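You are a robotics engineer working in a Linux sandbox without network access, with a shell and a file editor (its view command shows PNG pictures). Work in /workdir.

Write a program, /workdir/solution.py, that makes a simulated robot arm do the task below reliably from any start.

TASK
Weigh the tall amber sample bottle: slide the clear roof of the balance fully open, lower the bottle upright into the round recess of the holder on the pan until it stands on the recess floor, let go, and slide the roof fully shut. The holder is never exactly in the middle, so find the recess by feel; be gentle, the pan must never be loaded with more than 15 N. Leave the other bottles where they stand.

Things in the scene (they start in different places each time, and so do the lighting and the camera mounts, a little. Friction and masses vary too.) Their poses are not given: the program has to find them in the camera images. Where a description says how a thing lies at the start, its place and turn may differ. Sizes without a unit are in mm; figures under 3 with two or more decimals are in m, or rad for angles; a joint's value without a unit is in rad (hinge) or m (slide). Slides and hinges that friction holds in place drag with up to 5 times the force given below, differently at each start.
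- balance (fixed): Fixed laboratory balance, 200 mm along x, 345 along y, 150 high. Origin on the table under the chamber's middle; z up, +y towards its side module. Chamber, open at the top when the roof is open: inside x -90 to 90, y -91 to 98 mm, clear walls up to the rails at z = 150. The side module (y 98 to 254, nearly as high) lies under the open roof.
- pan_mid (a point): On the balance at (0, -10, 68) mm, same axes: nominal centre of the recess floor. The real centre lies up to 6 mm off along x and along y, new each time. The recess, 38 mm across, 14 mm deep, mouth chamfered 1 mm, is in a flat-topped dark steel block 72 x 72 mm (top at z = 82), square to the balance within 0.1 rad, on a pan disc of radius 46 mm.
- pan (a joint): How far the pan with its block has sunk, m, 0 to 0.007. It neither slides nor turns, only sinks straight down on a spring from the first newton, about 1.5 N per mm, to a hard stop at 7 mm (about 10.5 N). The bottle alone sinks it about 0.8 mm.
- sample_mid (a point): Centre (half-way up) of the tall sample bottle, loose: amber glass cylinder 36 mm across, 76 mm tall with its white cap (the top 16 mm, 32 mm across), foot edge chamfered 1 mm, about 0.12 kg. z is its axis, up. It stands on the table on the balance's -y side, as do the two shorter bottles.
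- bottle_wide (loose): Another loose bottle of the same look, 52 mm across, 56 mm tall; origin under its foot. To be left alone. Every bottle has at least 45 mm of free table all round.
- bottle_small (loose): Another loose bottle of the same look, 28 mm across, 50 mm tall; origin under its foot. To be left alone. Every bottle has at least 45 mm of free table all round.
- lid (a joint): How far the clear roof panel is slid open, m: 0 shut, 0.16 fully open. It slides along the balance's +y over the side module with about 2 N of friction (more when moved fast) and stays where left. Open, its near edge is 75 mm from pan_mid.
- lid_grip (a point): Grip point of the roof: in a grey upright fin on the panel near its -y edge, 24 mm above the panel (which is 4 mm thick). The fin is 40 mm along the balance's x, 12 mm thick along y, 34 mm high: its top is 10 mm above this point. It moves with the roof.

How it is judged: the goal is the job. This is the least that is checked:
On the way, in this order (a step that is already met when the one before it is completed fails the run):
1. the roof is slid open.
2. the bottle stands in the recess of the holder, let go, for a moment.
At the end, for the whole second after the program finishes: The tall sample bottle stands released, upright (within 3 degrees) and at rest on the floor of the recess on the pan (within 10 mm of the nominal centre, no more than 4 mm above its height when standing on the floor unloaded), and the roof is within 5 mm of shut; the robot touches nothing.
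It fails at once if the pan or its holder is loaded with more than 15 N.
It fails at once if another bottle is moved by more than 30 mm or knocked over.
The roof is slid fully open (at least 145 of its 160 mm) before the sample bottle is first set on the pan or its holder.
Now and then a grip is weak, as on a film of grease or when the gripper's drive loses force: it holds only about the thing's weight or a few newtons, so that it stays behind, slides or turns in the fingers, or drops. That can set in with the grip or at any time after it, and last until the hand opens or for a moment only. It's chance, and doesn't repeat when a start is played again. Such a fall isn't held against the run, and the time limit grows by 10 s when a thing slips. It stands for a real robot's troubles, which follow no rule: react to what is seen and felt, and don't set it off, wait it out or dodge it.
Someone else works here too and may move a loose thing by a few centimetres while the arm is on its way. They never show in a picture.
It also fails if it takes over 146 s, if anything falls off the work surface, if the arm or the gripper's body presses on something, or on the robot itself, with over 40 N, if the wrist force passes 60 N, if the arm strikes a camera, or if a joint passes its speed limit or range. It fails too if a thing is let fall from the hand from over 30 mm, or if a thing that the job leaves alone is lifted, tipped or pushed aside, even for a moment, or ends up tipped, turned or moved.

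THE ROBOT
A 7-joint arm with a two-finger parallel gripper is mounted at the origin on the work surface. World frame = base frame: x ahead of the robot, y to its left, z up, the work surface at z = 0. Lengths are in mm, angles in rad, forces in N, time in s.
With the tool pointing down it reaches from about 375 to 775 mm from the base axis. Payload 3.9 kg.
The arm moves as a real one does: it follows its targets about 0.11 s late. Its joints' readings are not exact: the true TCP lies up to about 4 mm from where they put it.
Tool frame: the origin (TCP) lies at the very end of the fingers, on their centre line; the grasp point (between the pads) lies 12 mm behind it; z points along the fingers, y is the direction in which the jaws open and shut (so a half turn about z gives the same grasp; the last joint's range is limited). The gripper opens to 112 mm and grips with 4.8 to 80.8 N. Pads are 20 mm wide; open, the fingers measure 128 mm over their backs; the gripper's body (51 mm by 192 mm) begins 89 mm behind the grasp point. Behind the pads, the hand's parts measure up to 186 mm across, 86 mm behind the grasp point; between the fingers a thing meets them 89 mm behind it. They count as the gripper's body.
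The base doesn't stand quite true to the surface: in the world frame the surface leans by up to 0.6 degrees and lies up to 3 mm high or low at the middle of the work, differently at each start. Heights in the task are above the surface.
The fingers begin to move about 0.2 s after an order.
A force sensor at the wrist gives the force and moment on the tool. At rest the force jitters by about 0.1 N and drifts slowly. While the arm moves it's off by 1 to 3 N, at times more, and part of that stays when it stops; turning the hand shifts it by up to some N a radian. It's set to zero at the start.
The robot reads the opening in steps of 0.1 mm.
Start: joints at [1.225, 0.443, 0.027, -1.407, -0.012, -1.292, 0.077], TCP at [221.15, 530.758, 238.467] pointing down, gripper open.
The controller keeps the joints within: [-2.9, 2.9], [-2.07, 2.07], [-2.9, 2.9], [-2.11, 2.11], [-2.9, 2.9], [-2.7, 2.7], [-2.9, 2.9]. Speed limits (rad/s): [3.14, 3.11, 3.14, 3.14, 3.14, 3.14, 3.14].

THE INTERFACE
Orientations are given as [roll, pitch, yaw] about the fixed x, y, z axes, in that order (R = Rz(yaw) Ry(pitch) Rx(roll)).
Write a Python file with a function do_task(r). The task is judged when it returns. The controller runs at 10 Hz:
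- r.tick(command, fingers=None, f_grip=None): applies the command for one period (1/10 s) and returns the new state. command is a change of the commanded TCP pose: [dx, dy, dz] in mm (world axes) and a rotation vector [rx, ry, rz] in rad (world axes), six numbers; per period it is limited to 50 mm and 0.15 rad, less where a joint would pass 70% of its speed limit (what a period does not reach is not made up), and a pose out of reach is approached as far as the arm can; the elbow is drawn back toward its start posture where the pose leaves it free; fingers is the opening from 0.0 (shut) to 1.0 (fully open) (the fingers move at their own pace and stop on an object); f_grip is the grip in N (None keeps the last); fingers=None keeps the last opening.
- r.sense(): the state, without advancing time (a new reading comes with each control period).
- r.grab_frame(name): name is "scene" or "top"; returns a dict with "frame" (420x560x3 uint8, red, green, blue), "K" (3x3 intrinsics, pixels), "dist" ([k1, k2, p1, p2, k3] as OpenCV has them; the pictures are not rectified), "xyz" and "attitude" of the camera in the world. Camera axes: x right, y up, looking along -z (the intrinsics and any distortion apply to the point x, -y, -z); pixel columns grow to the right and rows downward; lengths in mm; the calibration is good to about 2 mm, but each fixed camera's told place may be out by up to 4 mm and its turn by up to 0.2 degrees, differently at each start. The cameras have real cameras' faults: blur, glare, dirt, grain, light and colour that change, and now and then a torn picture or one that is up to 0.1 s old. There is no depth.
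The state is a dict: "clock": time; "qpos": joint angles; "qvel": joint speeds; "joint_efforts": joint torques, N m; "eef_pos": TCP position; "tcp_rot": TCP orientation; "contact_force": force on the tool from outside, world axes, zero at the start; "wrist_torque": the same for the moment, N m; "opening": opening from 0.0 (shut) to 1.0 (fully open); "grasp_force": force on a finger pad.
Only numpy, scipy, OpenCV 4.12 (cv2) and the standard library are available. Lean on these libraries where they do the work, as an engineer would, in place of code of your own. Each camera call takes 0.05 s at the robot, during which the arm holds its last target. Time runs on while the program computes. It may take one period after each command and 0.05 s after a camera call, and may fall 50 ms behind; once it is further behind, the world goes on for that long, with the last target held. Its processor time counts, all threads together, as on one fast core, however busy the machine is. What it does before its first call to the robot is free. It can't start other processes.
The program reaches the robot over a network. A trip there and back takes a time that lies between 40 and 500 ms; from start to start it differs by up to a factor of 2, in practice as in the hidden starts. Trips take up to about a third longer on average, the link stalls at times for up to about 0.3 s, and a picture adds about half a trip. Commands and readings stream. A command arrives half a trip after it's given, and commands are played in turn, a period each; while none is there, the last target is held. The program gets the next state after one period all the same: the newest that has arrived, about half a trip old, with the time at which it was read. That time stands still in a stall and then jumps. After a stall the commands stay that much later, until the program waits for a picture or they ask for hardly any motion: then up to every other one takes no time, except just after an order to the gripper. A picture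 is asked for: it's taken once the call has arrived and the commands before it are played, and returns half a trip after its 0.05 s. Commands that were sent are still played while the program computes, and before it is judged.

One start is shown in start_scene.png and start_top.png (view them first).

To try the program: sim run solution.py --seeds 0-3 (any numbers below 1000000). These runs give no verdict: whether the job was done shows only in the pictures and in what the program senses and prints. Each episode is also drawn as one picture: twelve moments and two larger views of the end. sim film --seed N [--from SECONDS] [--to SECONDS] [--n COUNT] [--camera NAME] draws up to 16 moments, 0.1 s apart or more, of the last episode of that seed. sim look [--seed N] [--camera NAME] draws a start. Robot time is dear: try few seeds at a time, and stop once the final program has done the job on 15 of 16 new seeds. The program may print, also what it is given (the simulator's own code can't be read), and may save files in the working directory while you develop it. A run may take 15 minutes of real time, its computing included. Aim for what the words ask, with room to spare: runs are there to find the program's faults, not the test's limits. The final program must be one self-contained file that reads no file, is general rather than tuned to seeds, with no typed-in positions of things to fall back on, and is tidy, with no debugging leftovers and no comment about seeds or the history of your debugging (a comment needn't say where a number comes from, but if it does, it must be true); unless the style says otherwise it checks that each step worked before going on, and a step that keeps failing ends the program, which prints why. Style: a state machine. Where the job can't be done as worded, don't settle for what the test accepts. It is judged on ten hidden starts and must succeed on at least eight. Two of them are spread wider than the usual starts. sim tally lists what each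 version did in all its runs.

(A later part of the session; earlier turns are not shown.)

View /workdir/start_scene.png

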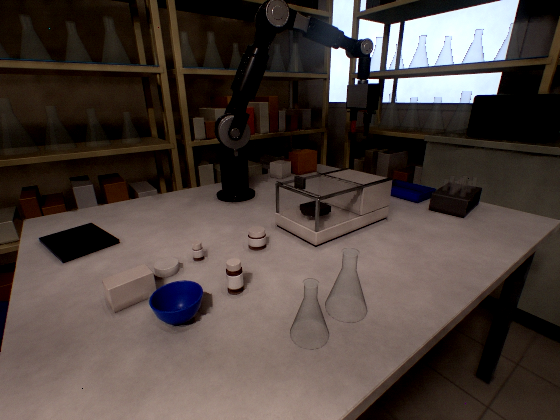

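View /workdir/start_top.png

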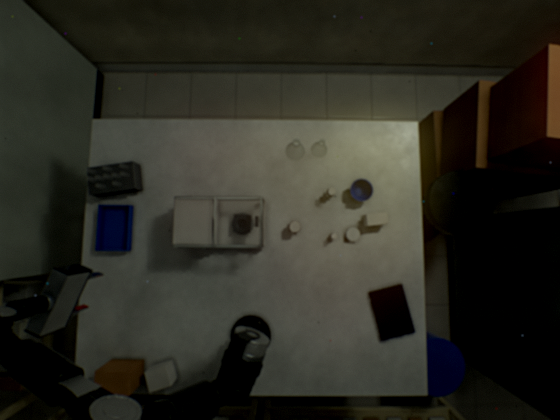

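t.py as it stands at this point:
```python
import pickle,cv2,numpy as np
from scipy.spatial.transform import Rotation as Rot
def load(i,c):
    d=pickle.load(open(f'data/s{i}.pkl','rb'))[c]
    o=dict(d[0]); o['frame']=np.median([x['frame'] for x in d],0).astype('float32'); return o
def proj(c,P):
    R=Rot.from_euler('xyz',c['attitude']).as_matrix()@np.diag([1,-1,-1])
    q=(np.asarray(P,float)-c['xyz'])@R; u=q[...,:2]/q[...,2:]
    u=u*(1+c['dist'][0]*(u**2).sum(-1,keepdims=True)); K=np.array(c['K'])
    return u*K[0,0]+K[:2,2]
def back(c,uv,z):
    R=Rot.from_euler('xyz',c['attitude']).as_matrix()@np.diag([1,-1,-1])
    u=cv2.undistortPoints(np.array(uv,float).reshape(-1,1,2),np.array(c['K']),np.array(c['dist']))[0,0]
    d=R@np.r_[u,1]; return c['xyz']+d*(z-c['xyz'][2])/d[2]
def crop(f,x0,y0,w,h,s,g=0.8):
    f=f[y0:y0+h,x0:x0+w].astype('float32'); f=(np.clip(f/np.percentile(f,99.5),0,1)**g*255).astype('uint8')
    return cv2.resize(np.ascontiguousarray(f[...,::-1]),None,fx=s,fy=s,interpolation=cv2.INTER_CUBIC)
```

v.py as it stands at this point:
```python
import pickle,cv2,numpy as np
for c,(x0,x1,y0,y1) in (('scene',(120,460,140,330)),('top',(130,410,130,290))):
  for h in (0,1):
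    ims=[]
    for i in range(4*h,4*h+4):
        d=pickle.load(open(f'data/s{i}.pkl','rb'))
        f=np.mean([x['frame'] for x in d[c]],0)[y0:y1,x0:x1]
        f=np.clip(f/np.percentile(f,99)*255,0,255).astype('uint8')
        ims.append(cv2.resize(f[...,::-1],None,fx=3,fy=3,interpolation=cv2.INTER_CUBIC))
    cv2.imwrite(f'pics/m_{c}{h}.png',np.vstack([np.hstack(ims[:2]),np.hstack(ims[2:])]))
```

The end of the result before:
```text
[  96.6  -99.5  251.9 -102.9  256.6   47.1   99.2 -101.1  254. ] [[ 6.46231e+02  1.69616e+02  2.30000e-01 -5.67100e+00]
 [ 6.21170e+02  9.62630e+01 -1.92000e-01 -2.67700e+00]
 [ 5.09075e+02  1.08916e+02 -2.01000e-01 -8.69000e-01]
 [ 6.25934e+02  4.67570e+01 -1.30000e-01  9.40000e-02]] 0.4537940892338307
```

```bash
cd /workdir; python3 -c "
from t import *
L=[(1,216,240),(3,253,276),(7,221,230),(4,217,240),(2,240,236),(6,252,252),(3,240,232),(1,268,268),(7,283,257),(7,198,254),(2,241,265),(4,259,233)]
ims=[crop(load(i,'scene')['frame'],x-16,y-24,32,48,10) for i,x,y in L]
cv2.imwrite('pics/z.png',np.vstack([np.hstack(ims[:6]),np.hstack(ims[6:])]))
c=load(1,'scene')
for b,t in (((346,303),(349,247)),((319,337),(321,280))):
    P=back(c,b,0); zs=np.arange(100,200); print(P,zs[np.argmin([abs(proj(c,[P[0],P[1],z])[1]-t[1]) for z in zs])])
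for i,p in enumerate([(412,340),(288,330),(360,310),(400,448),(292,328),(400,343),(395,365),(305,298)]):
    print(i,back(load(i,'scene'),(p[0]/3+120,p[1]/3+140),0).round())
"
```

View /workdir/pics/z.png

```text
[ 804.13659493 -177.59239708    0.        ] 129
[ 831.88980214 -291.08654474    0.        ] 117
0 [ 506. -192.    0.]
1 [ 419. -265.    0.]
2 [ 442. -219.    0.]
3 [ 653. -312.    0.]
4 [ 383. -247.    0.]
5 [ 507. -194.    0.]
6 [ 527. -218.    0.]
7 [ 363. -229.    0.]
```

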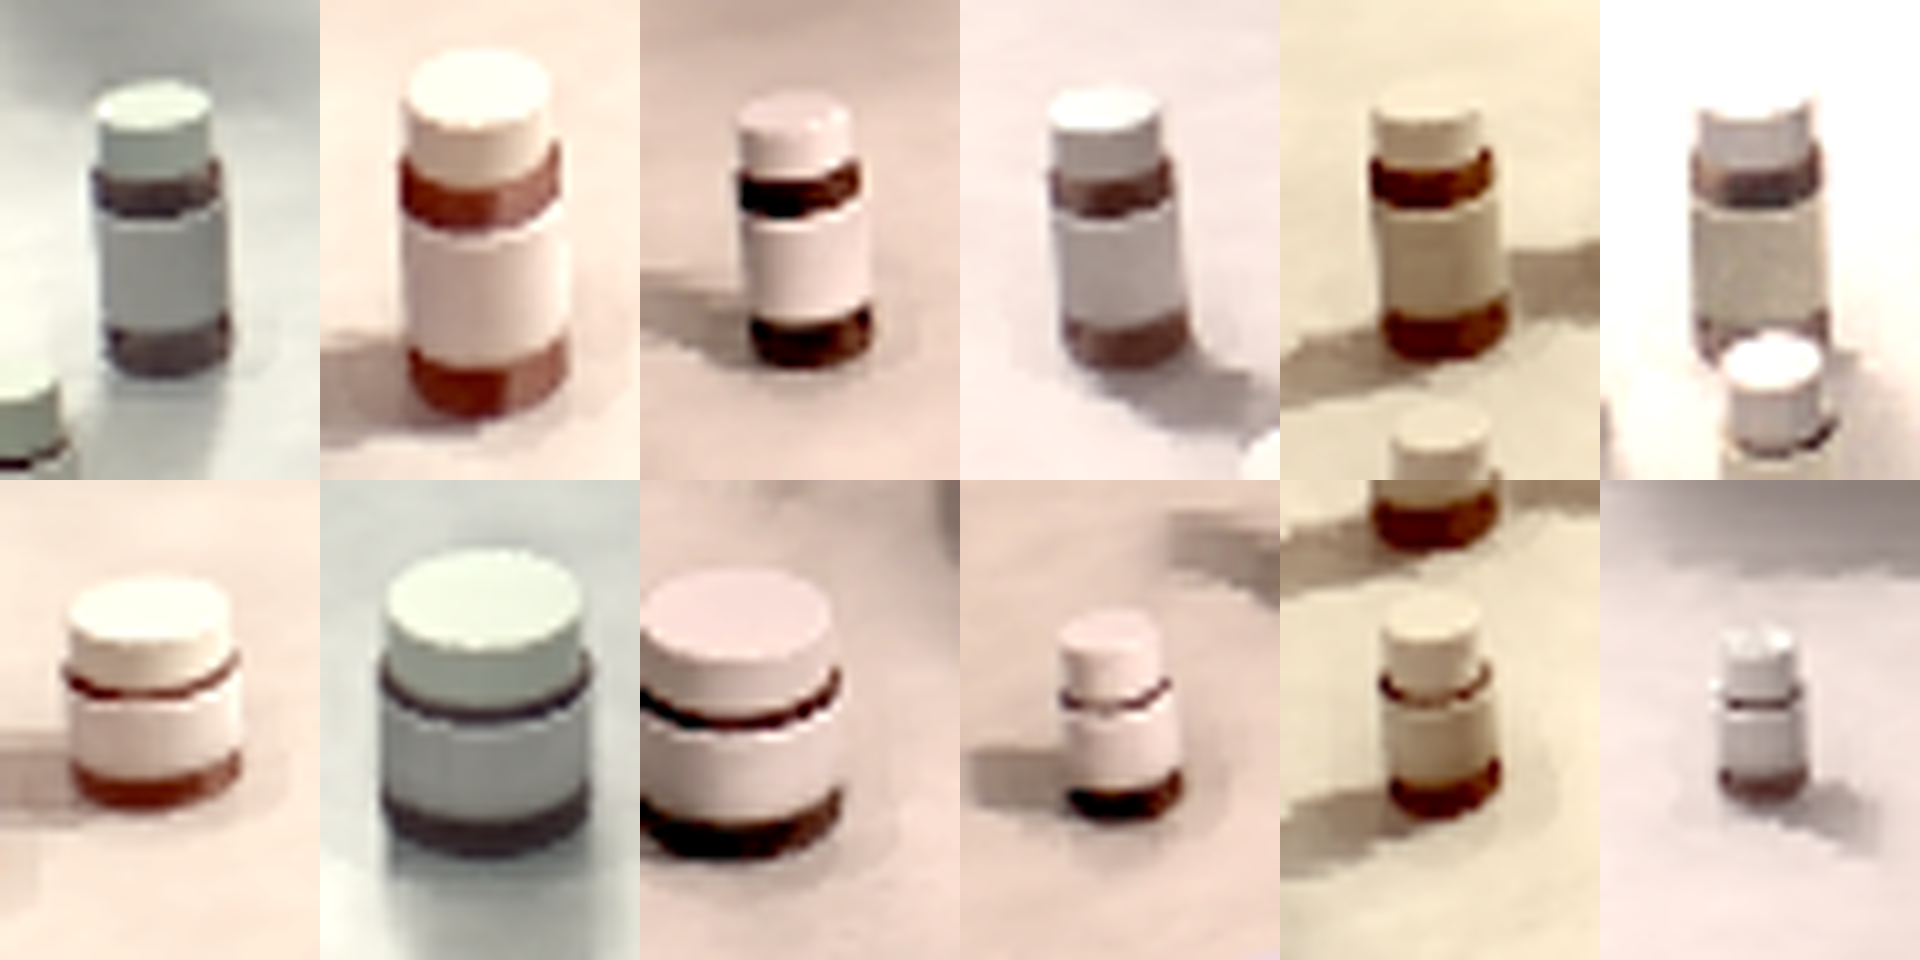

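```bash
cd /workdir; cat > p_head.py <<'E'
"""Weigh the tall sample bottle: open the balance's roof, seat the bottle by feel, shut the roof.

Units: mm, rad, N, s.  Vision is model based; the job itself is the state machine in class Job.
"""
from dataclasses import dataclass

import cv2
import numpy as np
from scipy import ndimage, optimize
from scipy.spatial.transform import Rotation
from scipy.special import expit

UP = np.array([0.0, 0.0, 1.0])

# The balance, in its own frame.
RAIL_Z = 150.0
PAN_MID = np.array([0.0, -10.0, 68.0])
BLOCK_TOP = 82.0
BLOCK_HALF = 36.0
FIN_HALF = np.array([20.0, 6.0, 17.0])
FIN_SHUT = np.array([0.0, -72.0, 171.0])   # middle of the fin with the roof shut
ROOF_TRAVEL = 160.0


@dataclass(frozen=True)
class Bottle:
    radius: float
    height: float
    bands: tuple   # height ranges in which the amber glass shows beside the label


SAMPLE = Bottle(18.0, 76.0, ((0.0, 13.0), (49.0, 61.0)))
OTHERS = (Bottle(26.0, 56.0, ((0.0, 9.0), (37.0, 41.0))),
          Bottle(14.0, 50.0, ((0.0, 8.0), (32.0, 35.0))))


class StepFailed(Exception):
    """A step did not do what it should; the text says why."""


def unit(v):
    return v / np.linalg.norm(v, axis=-1, keepdims=True)


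def heading(angle):
    return np.array([np.cos(angle), np.sin(angle), 0.0])


def grid(*axes):
    return np.stack(np.meshgrid(*axes, indexing="ij"), -1).reshape(-1, len(axes))


E
cat > p_vis.py <<'E'
# ---------------------------------------------------------------- vision

class View:
    """One camera's picture (the median of the shots given) with its calibration."""

    def __init__(self, shots):
        shot = shots[-1]
        self.origin = np.asarray(shot["xyz"], float)
        self.axes = Rotation.from_euler("xyz", shot["attitude"]).as_matrix() * [1, -1, -1]
        self.K = np.asarray(shot["K"], float)
        self.dist = np.asarray(shot["dist"], float)
        self.rgb = np.median([s["frame"] for s in shots], axis=0).astype(np.float32)
        grey = self.rgb[..., 1:].mean(-1)
        self.log = np.log(grey + 0.15 * np.percentile(grey, 85) + 1.0)

    def project(self, points):
        """Pixels of world points.  The lenses' distortion is radial."""
        q = (points - self.origin) @ self.axes
        uv = q[..., :2] / q[..., 2:]
        r2 = (uv * uv).sum(-1, keepdims=True)
        k1, k2, _, _, k3 = self.dist
        return uv * (1 + r2 * (k1 + r2 * (k2 + r2 * k3))) * np.diag(self.K)[:2] + self.K[:2, 2]

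    def blurred(self, sigma):
        return cv2.GaussianBlur(self.log, (0, 0), sigma)

    def dark_bands(self, height):
        """How much darker each pixel is than what lies above and below it within `height` pixels."""
        return cv2.morphologyEx(self.blurred(0.5), cv2.MORPH_BLACKHAT, np.ones((height, 1), np.uint8))

    def edge_tensor(self, sigma):
        """Structure tensor (xx, xy, yy), scaled so that strong edges count little more than faint ones."""
        image = self.blurred(0.6)
        gx, gy = (cv2.Sobel(image, cv2.CV_32F, *order, scale=1 / 8) for order in ((1, 0), (0, 1)))
        size = np.hypot(gx, gy)
        gain = 1 / ((size + 0.04) * (size + 0.01))
        return [cv2.GaussianBlur(g * gain, (0, 0), sigma) for g in (gx * gx, gx * gy, gy * gy)]


def pick(image, pixels):
    return ndimage.map_coordinates(image, [pixels[..., 1], pixels[..., 0]], order=1, mode="nearest")


def place(poses, points):
    """World positions of model points for poses [x, y, z, yaw] of shape (..., 4)."""
    poses = np.asarray(poses)[..., None, :]
    c, s = np.cos(poses[..., 3]), np.sin(poses[..., 3])
    x, y, z = np.atleast_2d(points).T
    return poses[..., :3] + np.stack([c * x - s * y, s * x + c * y, z + 0 * c], -1)


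def polish(score, start, steps):
    """Local maximum of score near start, and its value."""
    simplex = np.vstack([start, start + np.diag(steps)])
    fit = optimize.minimize(lambda p: -score(p), start, method="Nelder-Mead",
                            options={"initial_simplex": simplex, "xatol": 0.1, "fatol": 1e-4, "maxfev": 250})
    return fit.x, -fit.fun


def line_points(lines, spacing=12.0):
    """Points along line segments, and the same points moved 1 mm along their lines."""
    points, ahead = [], []
    for a, b in np.array(lines, float):
        count = max(int(np.linalg.norm(b - a) / spacing), 2)
        on_line = a + (b - a) * ((np.arange(count) + 0.5) / count)[:, None]
        points.append(on_line)
        ahead.append(on_line + unit(b - a))
    return np.vstack(points), np.vstack(ahead)


RAILS = [((x, -98, 149), (x, 254, 149)) for x in (-96, 96)]
ENDS = [((-96, y, 148), (96, y, 148)) for y in (-96, 254)]
POSTS = [((x, -96, 50), (x, -96, 145)) for x in (-95, 95)]
PLINTH = [((-96, -97, 2.5), (96, -97, 2.5)), ((96, -97, 2.5), (96, 250, 2.5))]
BASE = [((-100, -101, 46), (100, -101, 46)), ((100, -101, 46), (100, 254, 46))]
SCENE_EDGES = line_points(RAILS + ENDS + POSTS + PLINTH + BASE)
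TOP_EDGES = line_points(RAILS + ENDS)
PLINTH_POINTS = line_points(PLINTH)[0]


def edge_score(view, tensor, poses, edges):
    """Mean strength of the picture's edges that run along the model's edges."""
    at, ahead = (view.project(place(poses, p)) for p in edges)
    tx, ty = np.moveaxis(unit(ahead - at), -1, 0)
    xx, xy, yy = (pick(part, at) for part in tensor)
    return ((xx - yy) * (ty * ty - tx * tx) - 4 * xy * tx * ty).mean(-1)


def find_balance(scene, top):
    """Pose [x, y, z, yaw] of the balance: dark spots propose the holder, the edges decide."""
    spots = grid(np.arange(150, 900, 6.0), np.arange(-500, 600, 6.0), [BLOCK_TOP - 8])
    darkness = sum(np.minimum(pick(v.blurred(12) - v.blurred(3), v.project(spots)), 0.4) for v in (scene, top))
    table = darkness.reshape(len(np.unique(spots[:, 0])), -1)
    peaks = np.flatnonzero(table == ndimage.maximum_filter(table, 9))
    peaks = peaks[np.argsort(-darkness[peaks])[:8]]
    plinth = scene.dark_bands(5)

    def scorer(sigma):
        tensors = scene.edge_tensor(sigma), top.edge_tensor(sigma)
        line = cv2.GaussianBlur(np.minimum(plinth, 0.8), (0, 0), sigma / 2)
        return lambda poses: (edge_score(scene, tensors[0], poses, SCENE_EDGES)
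                              + edge_score(top, tensors[1], poses, TOP_EDGES)
                              + pick(line, scene.project(place(poses, PLINTH_POINTS))).mean(-1))

    coarse, fine = scorer(2.2), scorer(1.0)
    around = grid([-10, 0, 10], [0, 10, 20], [0], np.arange(-1.2, 1.21, 0.05))
    poses = np.vstack([around + [*spots[i, :2], 0, 0] for i in peaks])
    starts = poses[np.argsort(-coarse(poses))[:3]]
    pose = max((polish(coarse, p, [6, 6, 3, 0.03]) for p in starts), key=lambda fit: fit[1])[0]
    return polish(fine, pose, [2, 2, 2, 0.01])


def box_outline(view, pose, middle, half):
    """Pixels along the silhouette of a box in the frame `pose`, and the outward normals there."""
    corners = view.project(place(pose, middle + half * grid(*[[-1, 1]] * 3))).astype(np.float32)
    hull = cv2.convexHull(corners)[:, 0].astype(float)
    sides = np.roll(hull, -1, 0) - hull
    normals = unit(sides[:, ::-1] * [1, -1])
    share = (np.arange(8) + 0.5)[:, None, None] / 8
    weights = np.linalg.norm(sides, axis=1)
    return hull + share * sides, normals, weights / weights.sum()


def dark_box_score(view, image, pose, middle, half):
    """How well a dark box on a lighter ground explains the picture."""
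    at, normals, weights = box_outline(view, pose, middle, half)
    step = pick(image, at + 0.8 * normals) - pick(image, at - 0.8 * normals)
    return np.tanh(step / 0.7).mean(0) @ weights


def find_fin(scene, balance, travels):
    """How far the roof is open, chosen among `travels`, and the score of the match."""
    image = scene.blurred(0.6)

    def score(p):
        return dark_box_score(scene, image, balance, FIN_SHUT + [0, p[0], p[1]], FIN_HALF)

    start = max(grid(travels, [-3.0, 0.0, 3.0]), key=score)
    return polish(score, start, [2.0, 2.0])


class BottleFinder:
    """Matches the bottles' amber bands in the scene picture."""

    def __init__(self, view):
        self.view = view
        self.bands = np.sqrt(view.dark_bands(11) + 0.05)
        self.free = np.ones(self.bands.shape, np.float32)   # 0 where a bottle has been found

    def surface(self, feet, across, along, radius, axis=UP):
        """Pixels of points on the side of a cylinder that faces the camera."""
        feet = np.asarray(feet, float)[..., None, :]
        side = unit(np.cross(axis, self.view.origin - feet))
        depth = np.sqrt(np.maximum(radius ** 2 - across ** 2, 0))
        return self.view.project(feet + across[:, None] * side + depth[:, None] * np.cross(side, axis)
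                                 + along[:, None] * axis)

    def match(self, bottle, feet, spacing=2.0, axis=UP):
        """Correlation of the picture with the bottle's pattern, for each foot position."""
        count = int((bottle.radius + 7) / (1.5 * spacing))
        across, along = grid(np.arange(-count, count + 1) * 1.5 * spacing,
                             np.arange(-7, bottle.height - 2, spacing)).T
        pattern = expit((bottle.radius - abs(across)) / 1.2) * sum(
            expit((along - low) / 1.2) - expit((along - high) / 1.2) for low, high in bottle.bands)
        pixels = self.surface(feet, across, along, bottle.radius, axis)
        seen, weight = pick(self.bands, pixels), pick(self.free, pixels) + 1e-6
        visible = weight.mean(-1)
        weight /= weight.sum(-1, keepdims=True)
        seen, pattern = (v - (v * weight).sum(-1, keepdims=True) for v in (seen, pattern))
        spread = ((weight * seen ** 2).sum(-1) + 0.003) * ((weight * pattern ** 2).sum(-1) + 0.003)
        return (weight * seen * pattern).sum(-1) / np.sqrt(spread) * np.minimum(1, 0.5 + visible)

    def best(self, bottle, feet):
        """Best foot position at the height of the candidates `feet`, and its score."""
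        marks = feet[:, None] + np.mean(bottle.bands, 1)[:, None] * UP
        marks += bottle.radius * unit((self.view.origin - marks) * [1, 1, 0])
        dark = pick(cv2.dilate(self.bands * self.free, np.ones((2, 2))), self.view.project(marks)).max(-1)
        feet = feet[np.argsort(-dark)[:1200]]
        x, y, z = feet[np.argmax(self.match(bottle, feet, 3.5))]
        xy, score = polish(lambda p: self.match(bottle, [*p, z]), np.array([x, y]), [3, 3])
        return np.array([*xy, z]), score

    def claim(self, bottle, foot):
        rim = [foot + bottle.radius * heading(a) + h * UP for a in np.arange(0, 6.3, 0.4) for h in (0, bottle.height)]
        outline = np.round(self.view.project(np.array(rim))).astype(np.int32)
        cv2.fillConvexPoly(self.free, cv2.convexHull(outline), 0.0)

    def find_all(self, feet):
        """{bottle: (foot, score)}.  The clearest is taken first, so that it can hide part of the next."""
        found, left = {}, [SAMPLE, *OTHERS]
        while left:
            fits = {bottle: self.best(bottle, feet) for bottle in left}
            bottle = max(left, key=lambda b: fits[b][1])
            found[bottle] = fits[bottle]
            self.claim(bottle, fits[bottle][0])
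            left.remove(bottle)
        return found


def table_spots(balance):
    """Places on the table, on the balance's -y side and about within reach, where a bottle may stand."""
    spots = place(balance, grid(np.arange(-450, 450, 4.0), np.arange(-700, -115, 4.0), [0.0]))
    reach = np.hypot(spots[:, 0], spots[:, 1])
    return spots[(reach > 280) & (reach < 850) & (spots[:, 0] > 150)]


E
cat > tv.py <<'E'
import pickle,time,sys,glob
exec(open('p_head.py').read()+open('p_vis.py').read())
from t import crop
ims=[]
for i in map(int,sys.argv[1:]):
    d=pickle.load(open(f'data/s{i}.pkl','rb')); S,T=View(d['scene'][:2]),View(d['top'][:2])
    t0=time.process_time(); b,sc=find_balance(S,T); t1=time.process_time()
    f,fs=find_fin(S,b,np.arange(-10,170,3.)); t2=time.process_time()
    B=BottleFinder(S).find_all(table_spots(b)); t3=time.process_time()
    print(i,b.round(3),round(sc,2),f.round(1),round(fs,2),[(k.radius,v[0][:2].round().tolist(),round(float(v[1]),2)) for k,v in B.items()],np.round([t1-t0,t2-t1,t3-t2],2))
    row=[]
    for V,(x0,y0,w,h),E in((S,(170,150,290,160),SCENE_EDGES),(T,(130,130,240,160),TOP_EDGES)):
        im=crop(V.rgb,x0,y0,w,h,3)
        def dots(px,c):
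            for p in px.reshape(-1,2): cv2.circle(im,tuple(np.round((p-[x0,y0]+.5)*3-.5).astype(int).tolist()),1,c,-1)
        dots(V.project(place(b,E[0])),(0,0,255))
        dots(box_outline(V,b,FIN_SHUT+[0,*f],FIN_HALF)[0],(0,255,0))
        dots(V.project(place(b,PAN_MID+14*UP)),(0,255,255))
        for k,v in B.items(): dots(V.project(np.array([v[0]+k.height*UP+(k.radius-2)*heading(a) for a in np.arange(0,6.3,.6)])),(0,160,0) if k==SAMPLE else (255,0,0))
        row.append(im)
    ims.append(np.hstack(row))
for k in range(0,len(ims),4): cv2.imwrite(f'pics/z{k//4}.png',np.vstack(ims[k:k+4]))
E
OMP_NUM_THREADS=1 python3 tv.py 0 1 2 3 4 5 6 7
```

View /workdir/pics/z0.png

View /workdir/pics/z1.png

```text
0 [ 621.608 -378.891  -13.403    0.929] 0.14 [119.7   1.9] 0.01 [(18.0, [662.0, -526.0], 0.1), (14.0, [612.0, -583.0], 0.09), (26.0, [630.0, -559.0], 0.04)] [0.41 0.02 0.07]
1 [ 6.48961e+02  1.68223e+02 -6.09600e+00  2.35000e-01] 1.03 [2.9 3.4] 0.66 [(18.0, [411.0, -260.0], 0.92), (26.0, [610.0, -229.0], 0.89), (14.0, [485.0, -342.0], 0.86)] [0.34 0.02 0.24]
2 [ 638.696 -444.47    10.604   -1.263] 0.16 [158.4   6.3] 0.03 [(26.0, [370.0, -180.0], 0.67), (14.0, [415.0, -115.0], 0.61), (18.0, [489.0, -484.0], 0.52)] [0.39 0.02 0.24]
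3 [ 6.64194e+02 -4.25874e+02  1.27950e+01 -6.63000e-01] 0.16 [134.9  -4. ] 0.14 [(14.0, [382.0, -465.0], 0.6), (26.0, [383.0, -459.0], 0.5), (18.0, [405.0, -445.0], 0.47)] [0.41 0.02 0.25]
4 [ 5.24289e+02  8.86360e+01  9.26400e+00 -2.12000e-01] 1.41 [25.8 -1.7] 0.59 [(18.0, [402.0, -255.0], 0.87), (26.0, [583.0, -287.0], 0.86), (14.0, [420.0, -122.0], 0.81)] [0.36 0.02 0.24]
5 [ 6.56303e+02  6.53680e+01 -2.11100e+00 -1.01000e-01] 1.33 [-9.8  0.6] 0.75 [(18.0, [502.0, -195.0], 0.87), (26.0, [513.0, -312.0], 0.85), (14.0, [658.0, -514.0], 0.57)] [0.36 0.02 0.25]
6 [ 6.60323e+02 -1.50470e+01  2.91000e+00 -6.10000e-02] 1.18 [17.9 -0.4] 0.6 [(14.0, [606.0, -267.0], 0.83), (18.0, [531.0, -220.0], 0.85), (26.0, [508.0, -293.0], 0.83)] [0.37 0.02 0.29]
7 [ 654.783 -357.141  -15.977    0.852] 0.17 [8.4 8.7] 0.16 [(26.0, [603.0, -623.0], 0.13), (14.0, [593.0, -594.0], 0.14), (18.0, [602.0, -600.0], 0.05)] [0.44 0.02 0.08]
```

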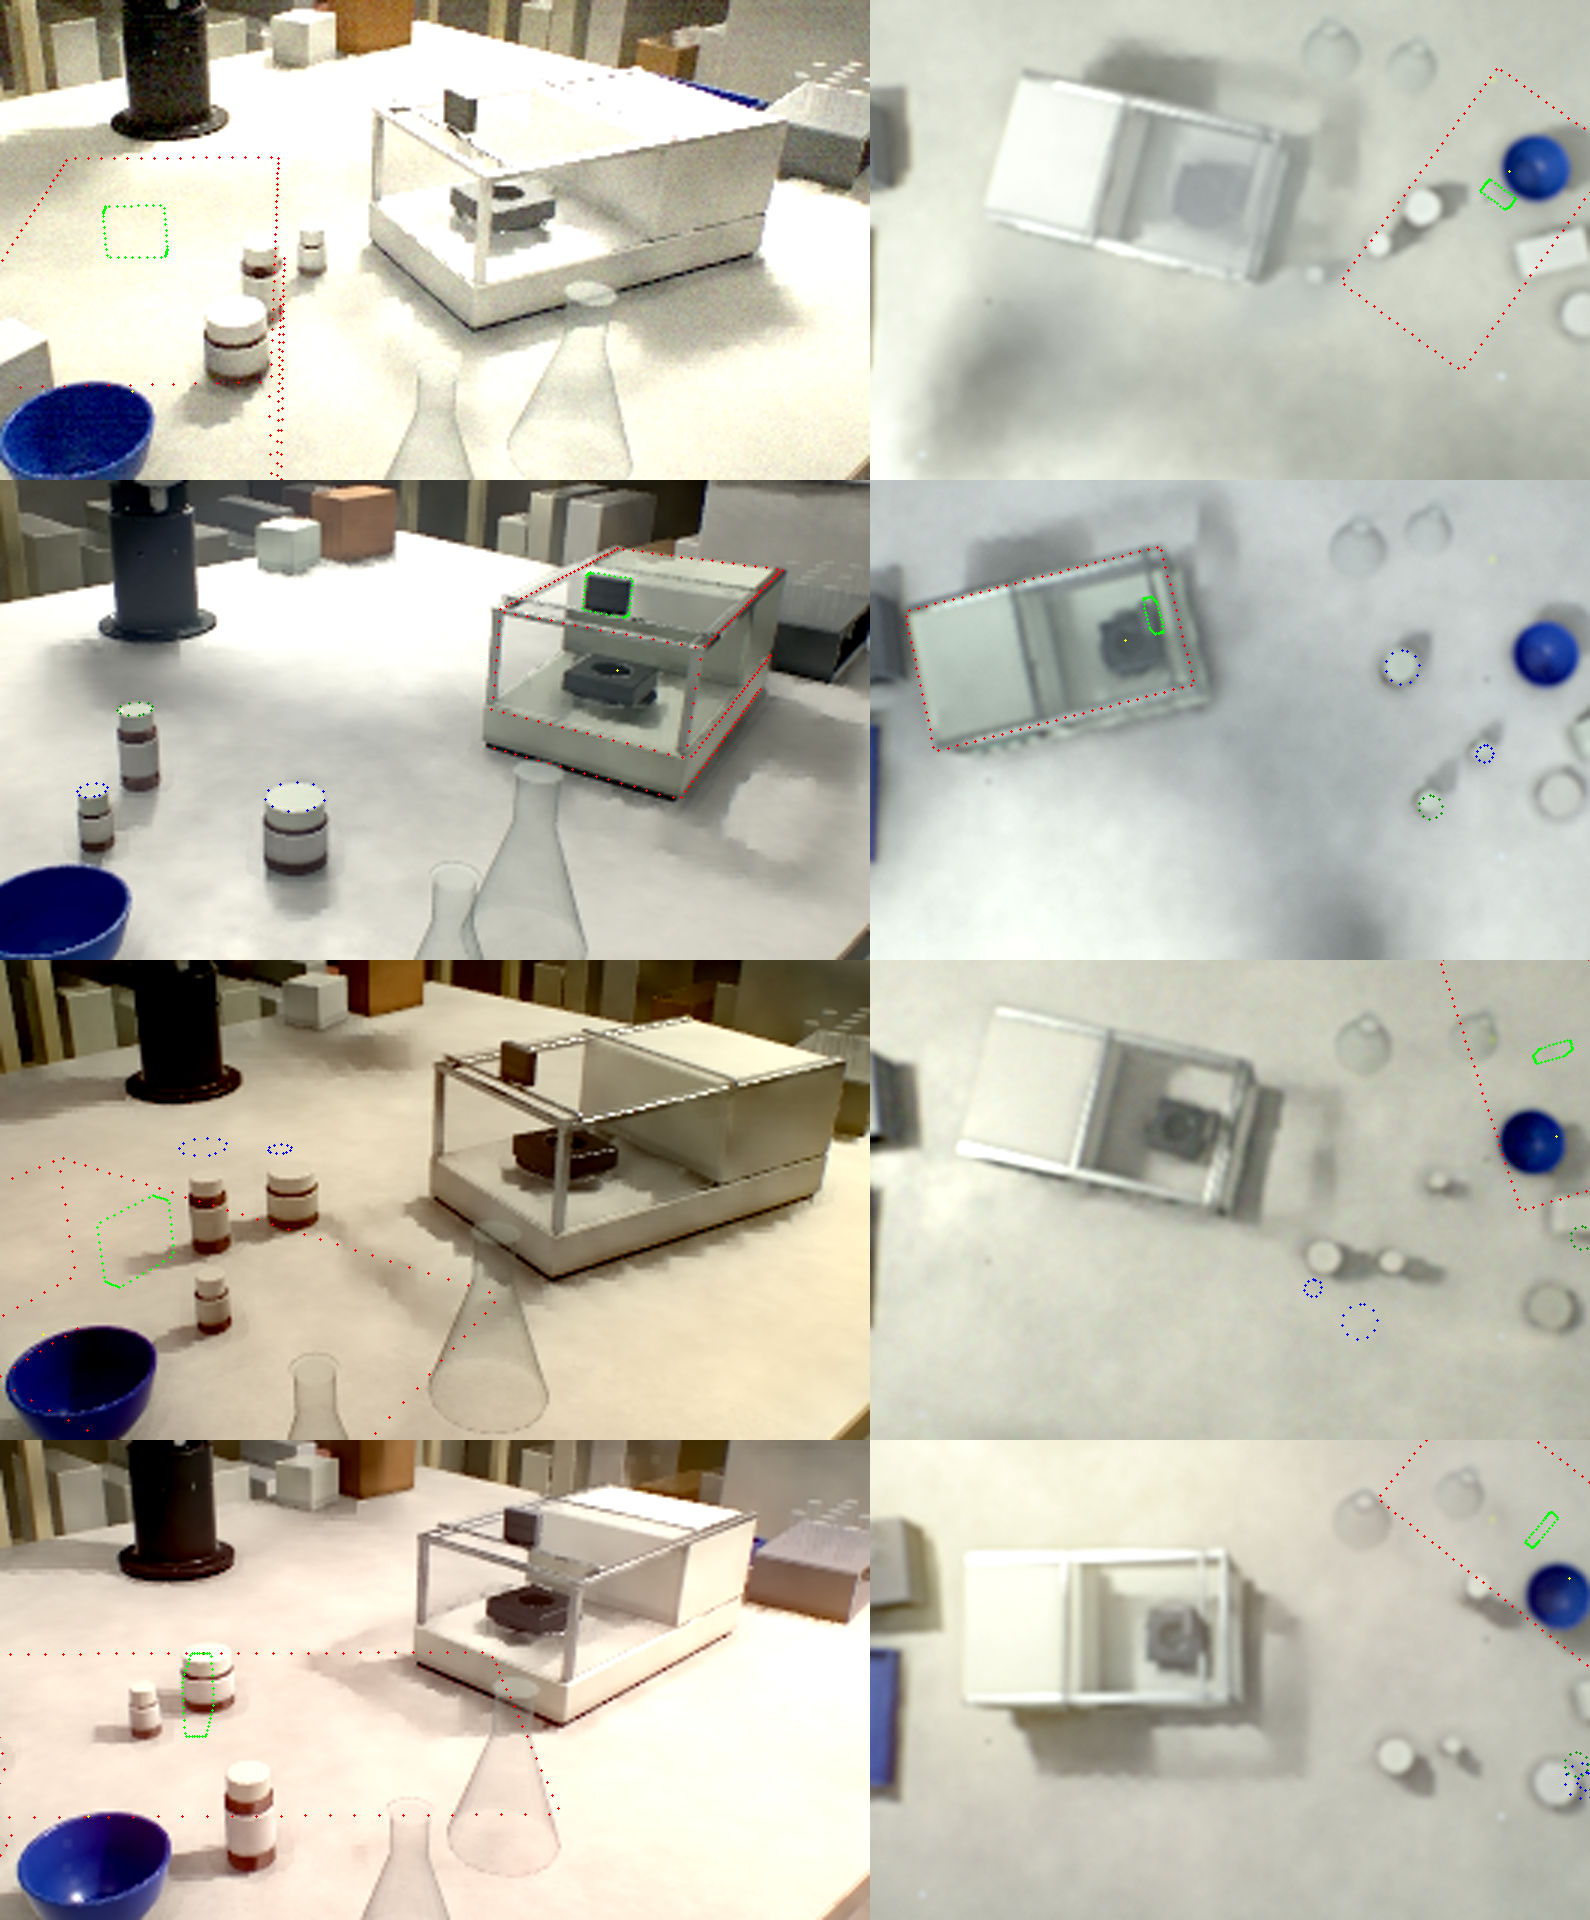

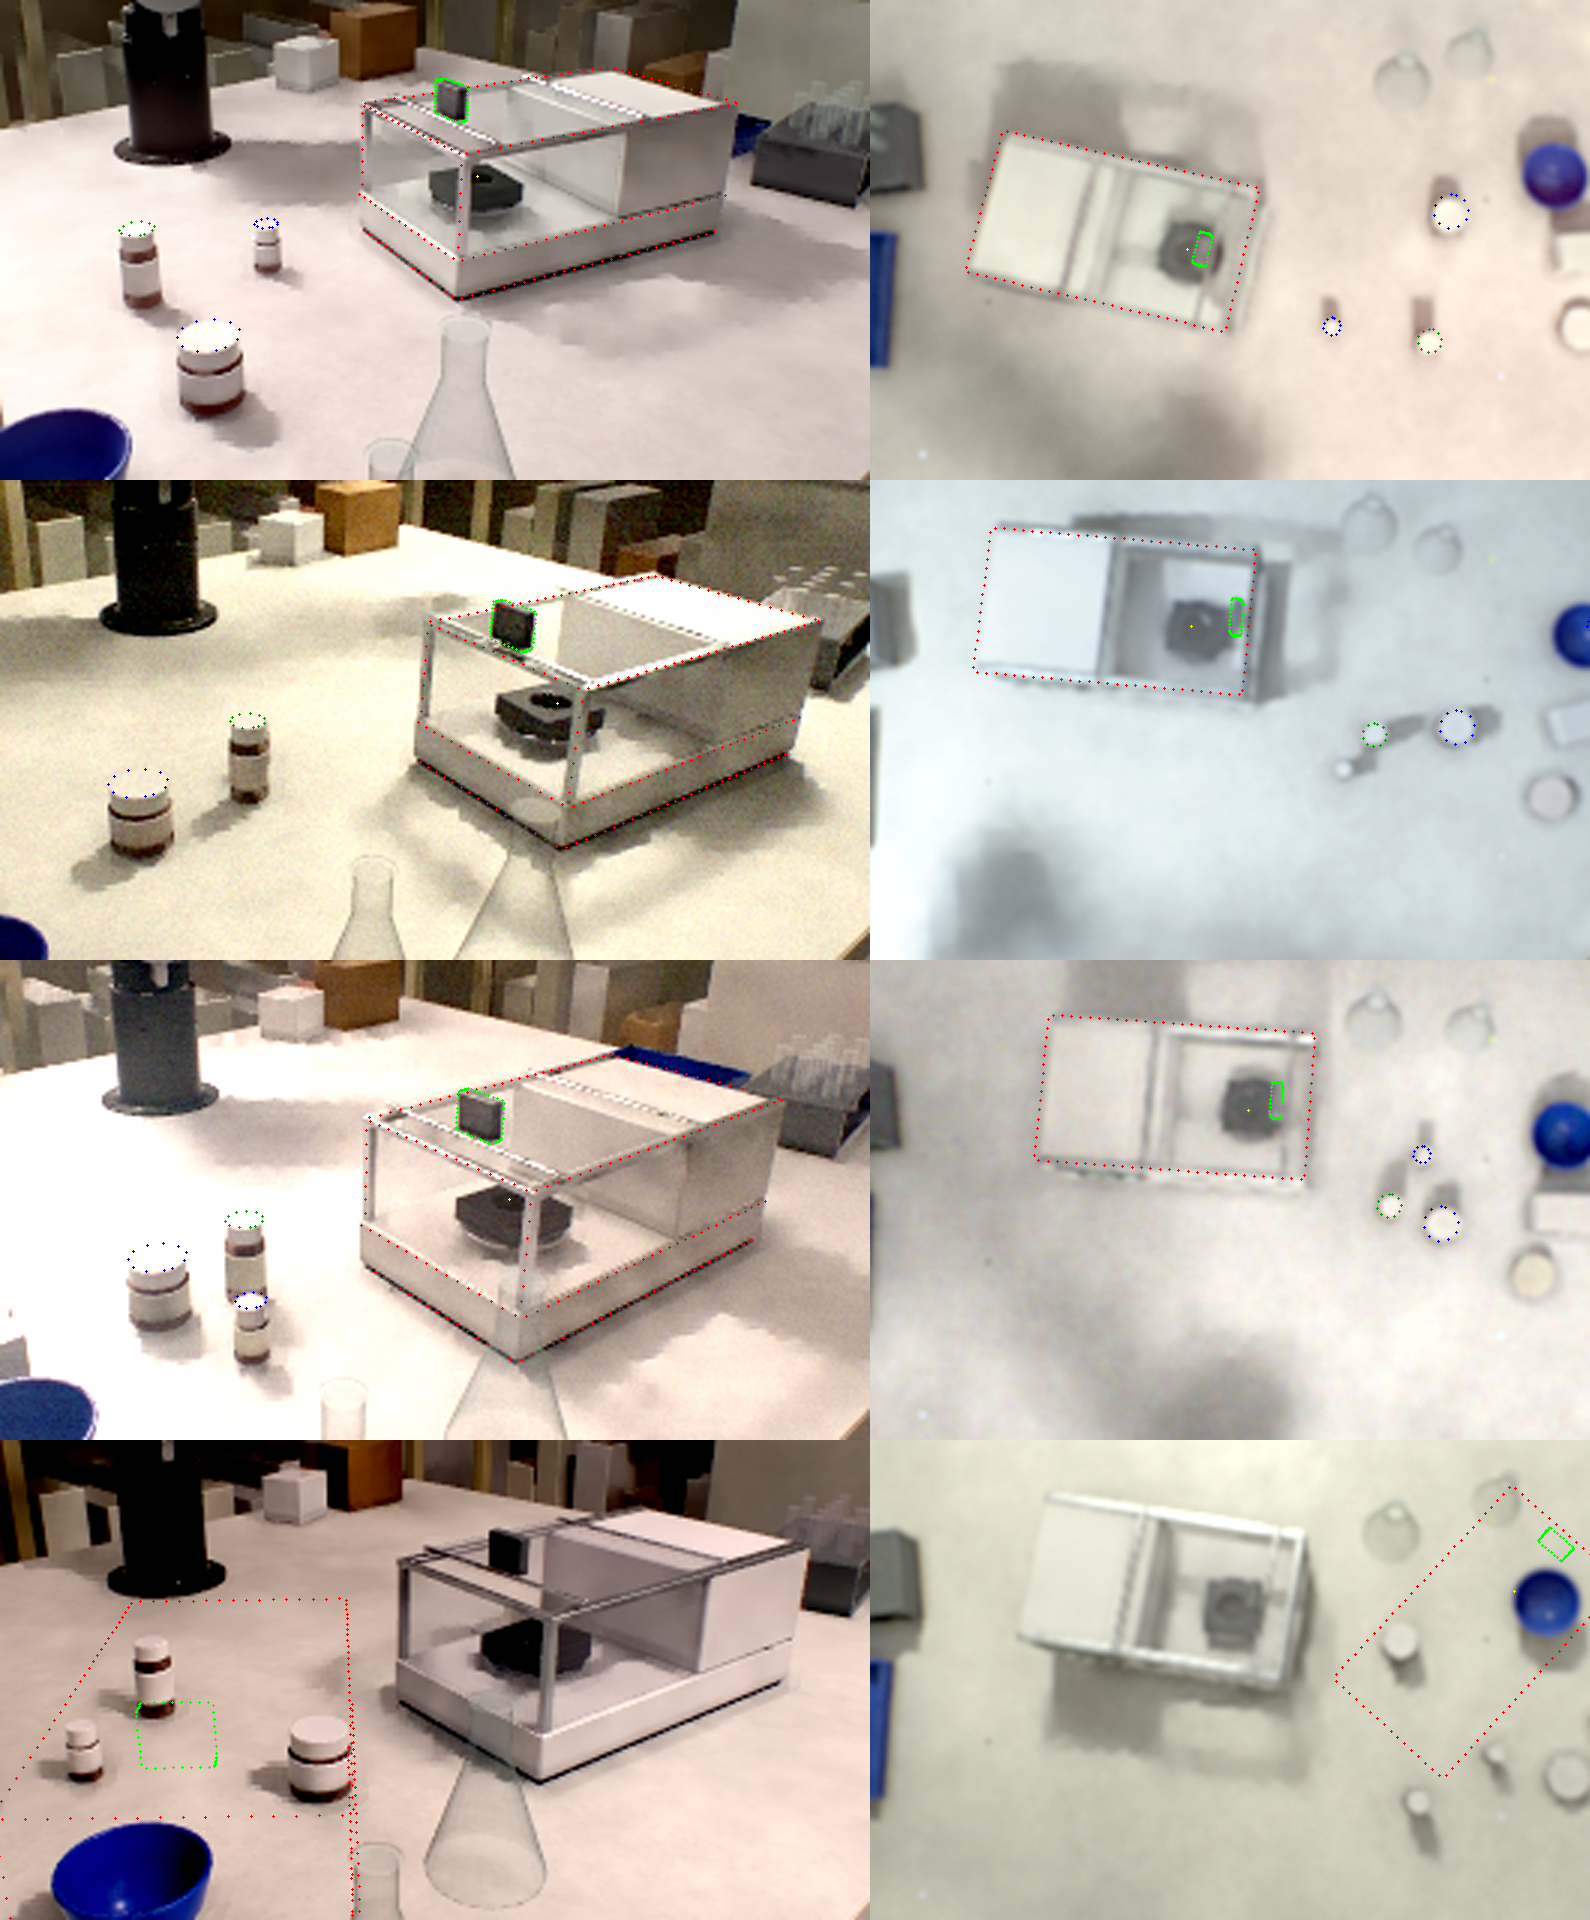

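```bash
cd /workdir; sed -i 's/np.minimum(pick(v.blurred(12) - v.blurred(3), v.project(spots)), 0.4) for v/np.tanh(pick(v.blurred(12) - v.blurred(3), v.project(spots)) \/ 0.4) for v/' p_vis.py; sed -i 's/^import pickle,time,sys,glob/import pickle,time,sys,glob,numpy; numpy.set_printoptions(suppress=True,linewidth=200)/' tv.py;  OMP_NUM_THREADS=1 python3 tv.py 0 1 2 3 4 5 6 7
cat > rect.py <<'E'
import pickle
exec(open('p_head.py').read()+open('p_vis.py').read())
A=[];Bs=[];C=[];D=[]
for i in range(8):
    d=pickle.load(open(f'data/s{i}.pkl','rb')); S,T=View(d['scene']),View(d['top'])
    b,_=find_balance(S,T)
    def r(V,P,sh):
        g=pick(V.log,V.project(place(b,P))).reshape(sh); return g-g.mean()
    ys=np.arange(-130,280,.5);xs=np.arange(-130,130,.5);zs=np.arange(200,-20,-.5)
    A.append(r(T,grid(xs,ys,[150]),(len(xs),len(ys))))
    D.append(r(S,grid(xs,ys,[150]),(len(xs),len(ys))))
    Bs.append(r(S,grid([99],ys,zs),(len(ys),len(zs))).T)
    C.append(r(S,grid(xs,[-99],zs),(len(xs),len(zs))).T)
def n(a):
    a=np.mean(a,0); return cv2.normalize(a,None,0,255,cv2.NORM_MINMAX).astype('uint8')
im=np.zeros((960,1640,3),'uint8')
im[:520,:820]=n(A)[...,None]; im[:520,820:]=n(D)[...,None]; im[520:,:820]=n(Bs)[...,None]; im[520:,820:1340]=n(C)[...,None]
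for y in(-100,0,100,254):
    for o in(0,820): im[:520:6,o+2*(y+130)]=(0,0,255)
    im[520::6,2*(y+130)]=(0,0,255)
for x in(-100,0,100): im[2*(x+130),::6]=(0,0,255); im[520::6,820+2*(x+130)]=(0,0,255)
for z in(0,50,150): im[520+2*(200-z),::6]=(0,0,255)
cv2.imwrite('pics/z.png',im)
E
python3 rect.py
```

View /workdir/pics/z.png

```text
0 [592.655  38.001   9.883  -0.236] 1.11 [11.5 -5.8] 0.53 [(26.0, [580.0, -270.0], 0.8), (18.0, [526.0, -208.0], 0.86), (14.0, [485.0, -119.0], 0.8)] [0.39 0.02 0.24]
1 [648.847 168.192  -6.122   0.234] 1.03 [3.3 3.4] 0.66 [(18.0, [411.0, -260.0], 0.92), (26.0, [610.0, -229.0], 0.89), (14.0, [485.0, -342.0], 0.86)] [0.37 0.02 0.23]
2 [628.883  81.852   3.982  -0.191] 1.44 [ 0.2 -4.1] 0.75 [(18.0, [456.0, -228.0], 0.87), (26.0, [459.0, -133.0], 0.83), (14.0, [570.0, -294.0], 0.81)] [0.34 0.02 0.24]
3 [569.575 126.109  -4.096   0.043] 1.35 [19.  -1.7] 0.62 [(18.0, [645.0, -307.0], 0.89), (26.0, [410.0, -200.0], 0.86), (14.0, [425.0, -279.0], 0.71)] [0.35 0.02 0.24]
4 [524.197  88.651   9.197  -0.213] 1.41 [25.9 -1.7] 0.6 [(18.0, [402.0, -255.0], 0.87), (26.0, [583.0, -286.0], 0.86), (14.0, [420.0, -122.0], 0.81)] [0.34 0.02 0.23]
5 [656.288  65.409  -2.15   -0.101] 1.33 [-9.8  0.6] 0.75 [(18.0, [502.0, -195.0], 0.87), (26.0, [513.0, -312.0], 0.85), (14.0, [658.0, -514.0], 0.57)] [0.36 0.02 0.24]
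6 [660.332 -15.055   2.93   -0.061] 1.18 [17.9 -0.5] 0.6 [(14.0, [606.0, -267.0], 0.83), (18.0, [531.0, -220.0], 0.85), (26.0, [508.0, -293.0], 0.83)] [0.35 0.02 0.26]
7 [629.175  36.757   2.914  -0.133] 1.53 [22.1 -1.2] 0.77 [(18.0, [371.0, -233.0], 0.92), (26.0, [591.0, -206.0], 0.89), (14.0, [438.0, -342.0], 0.84)] [0.34 0.02 0.23]
```

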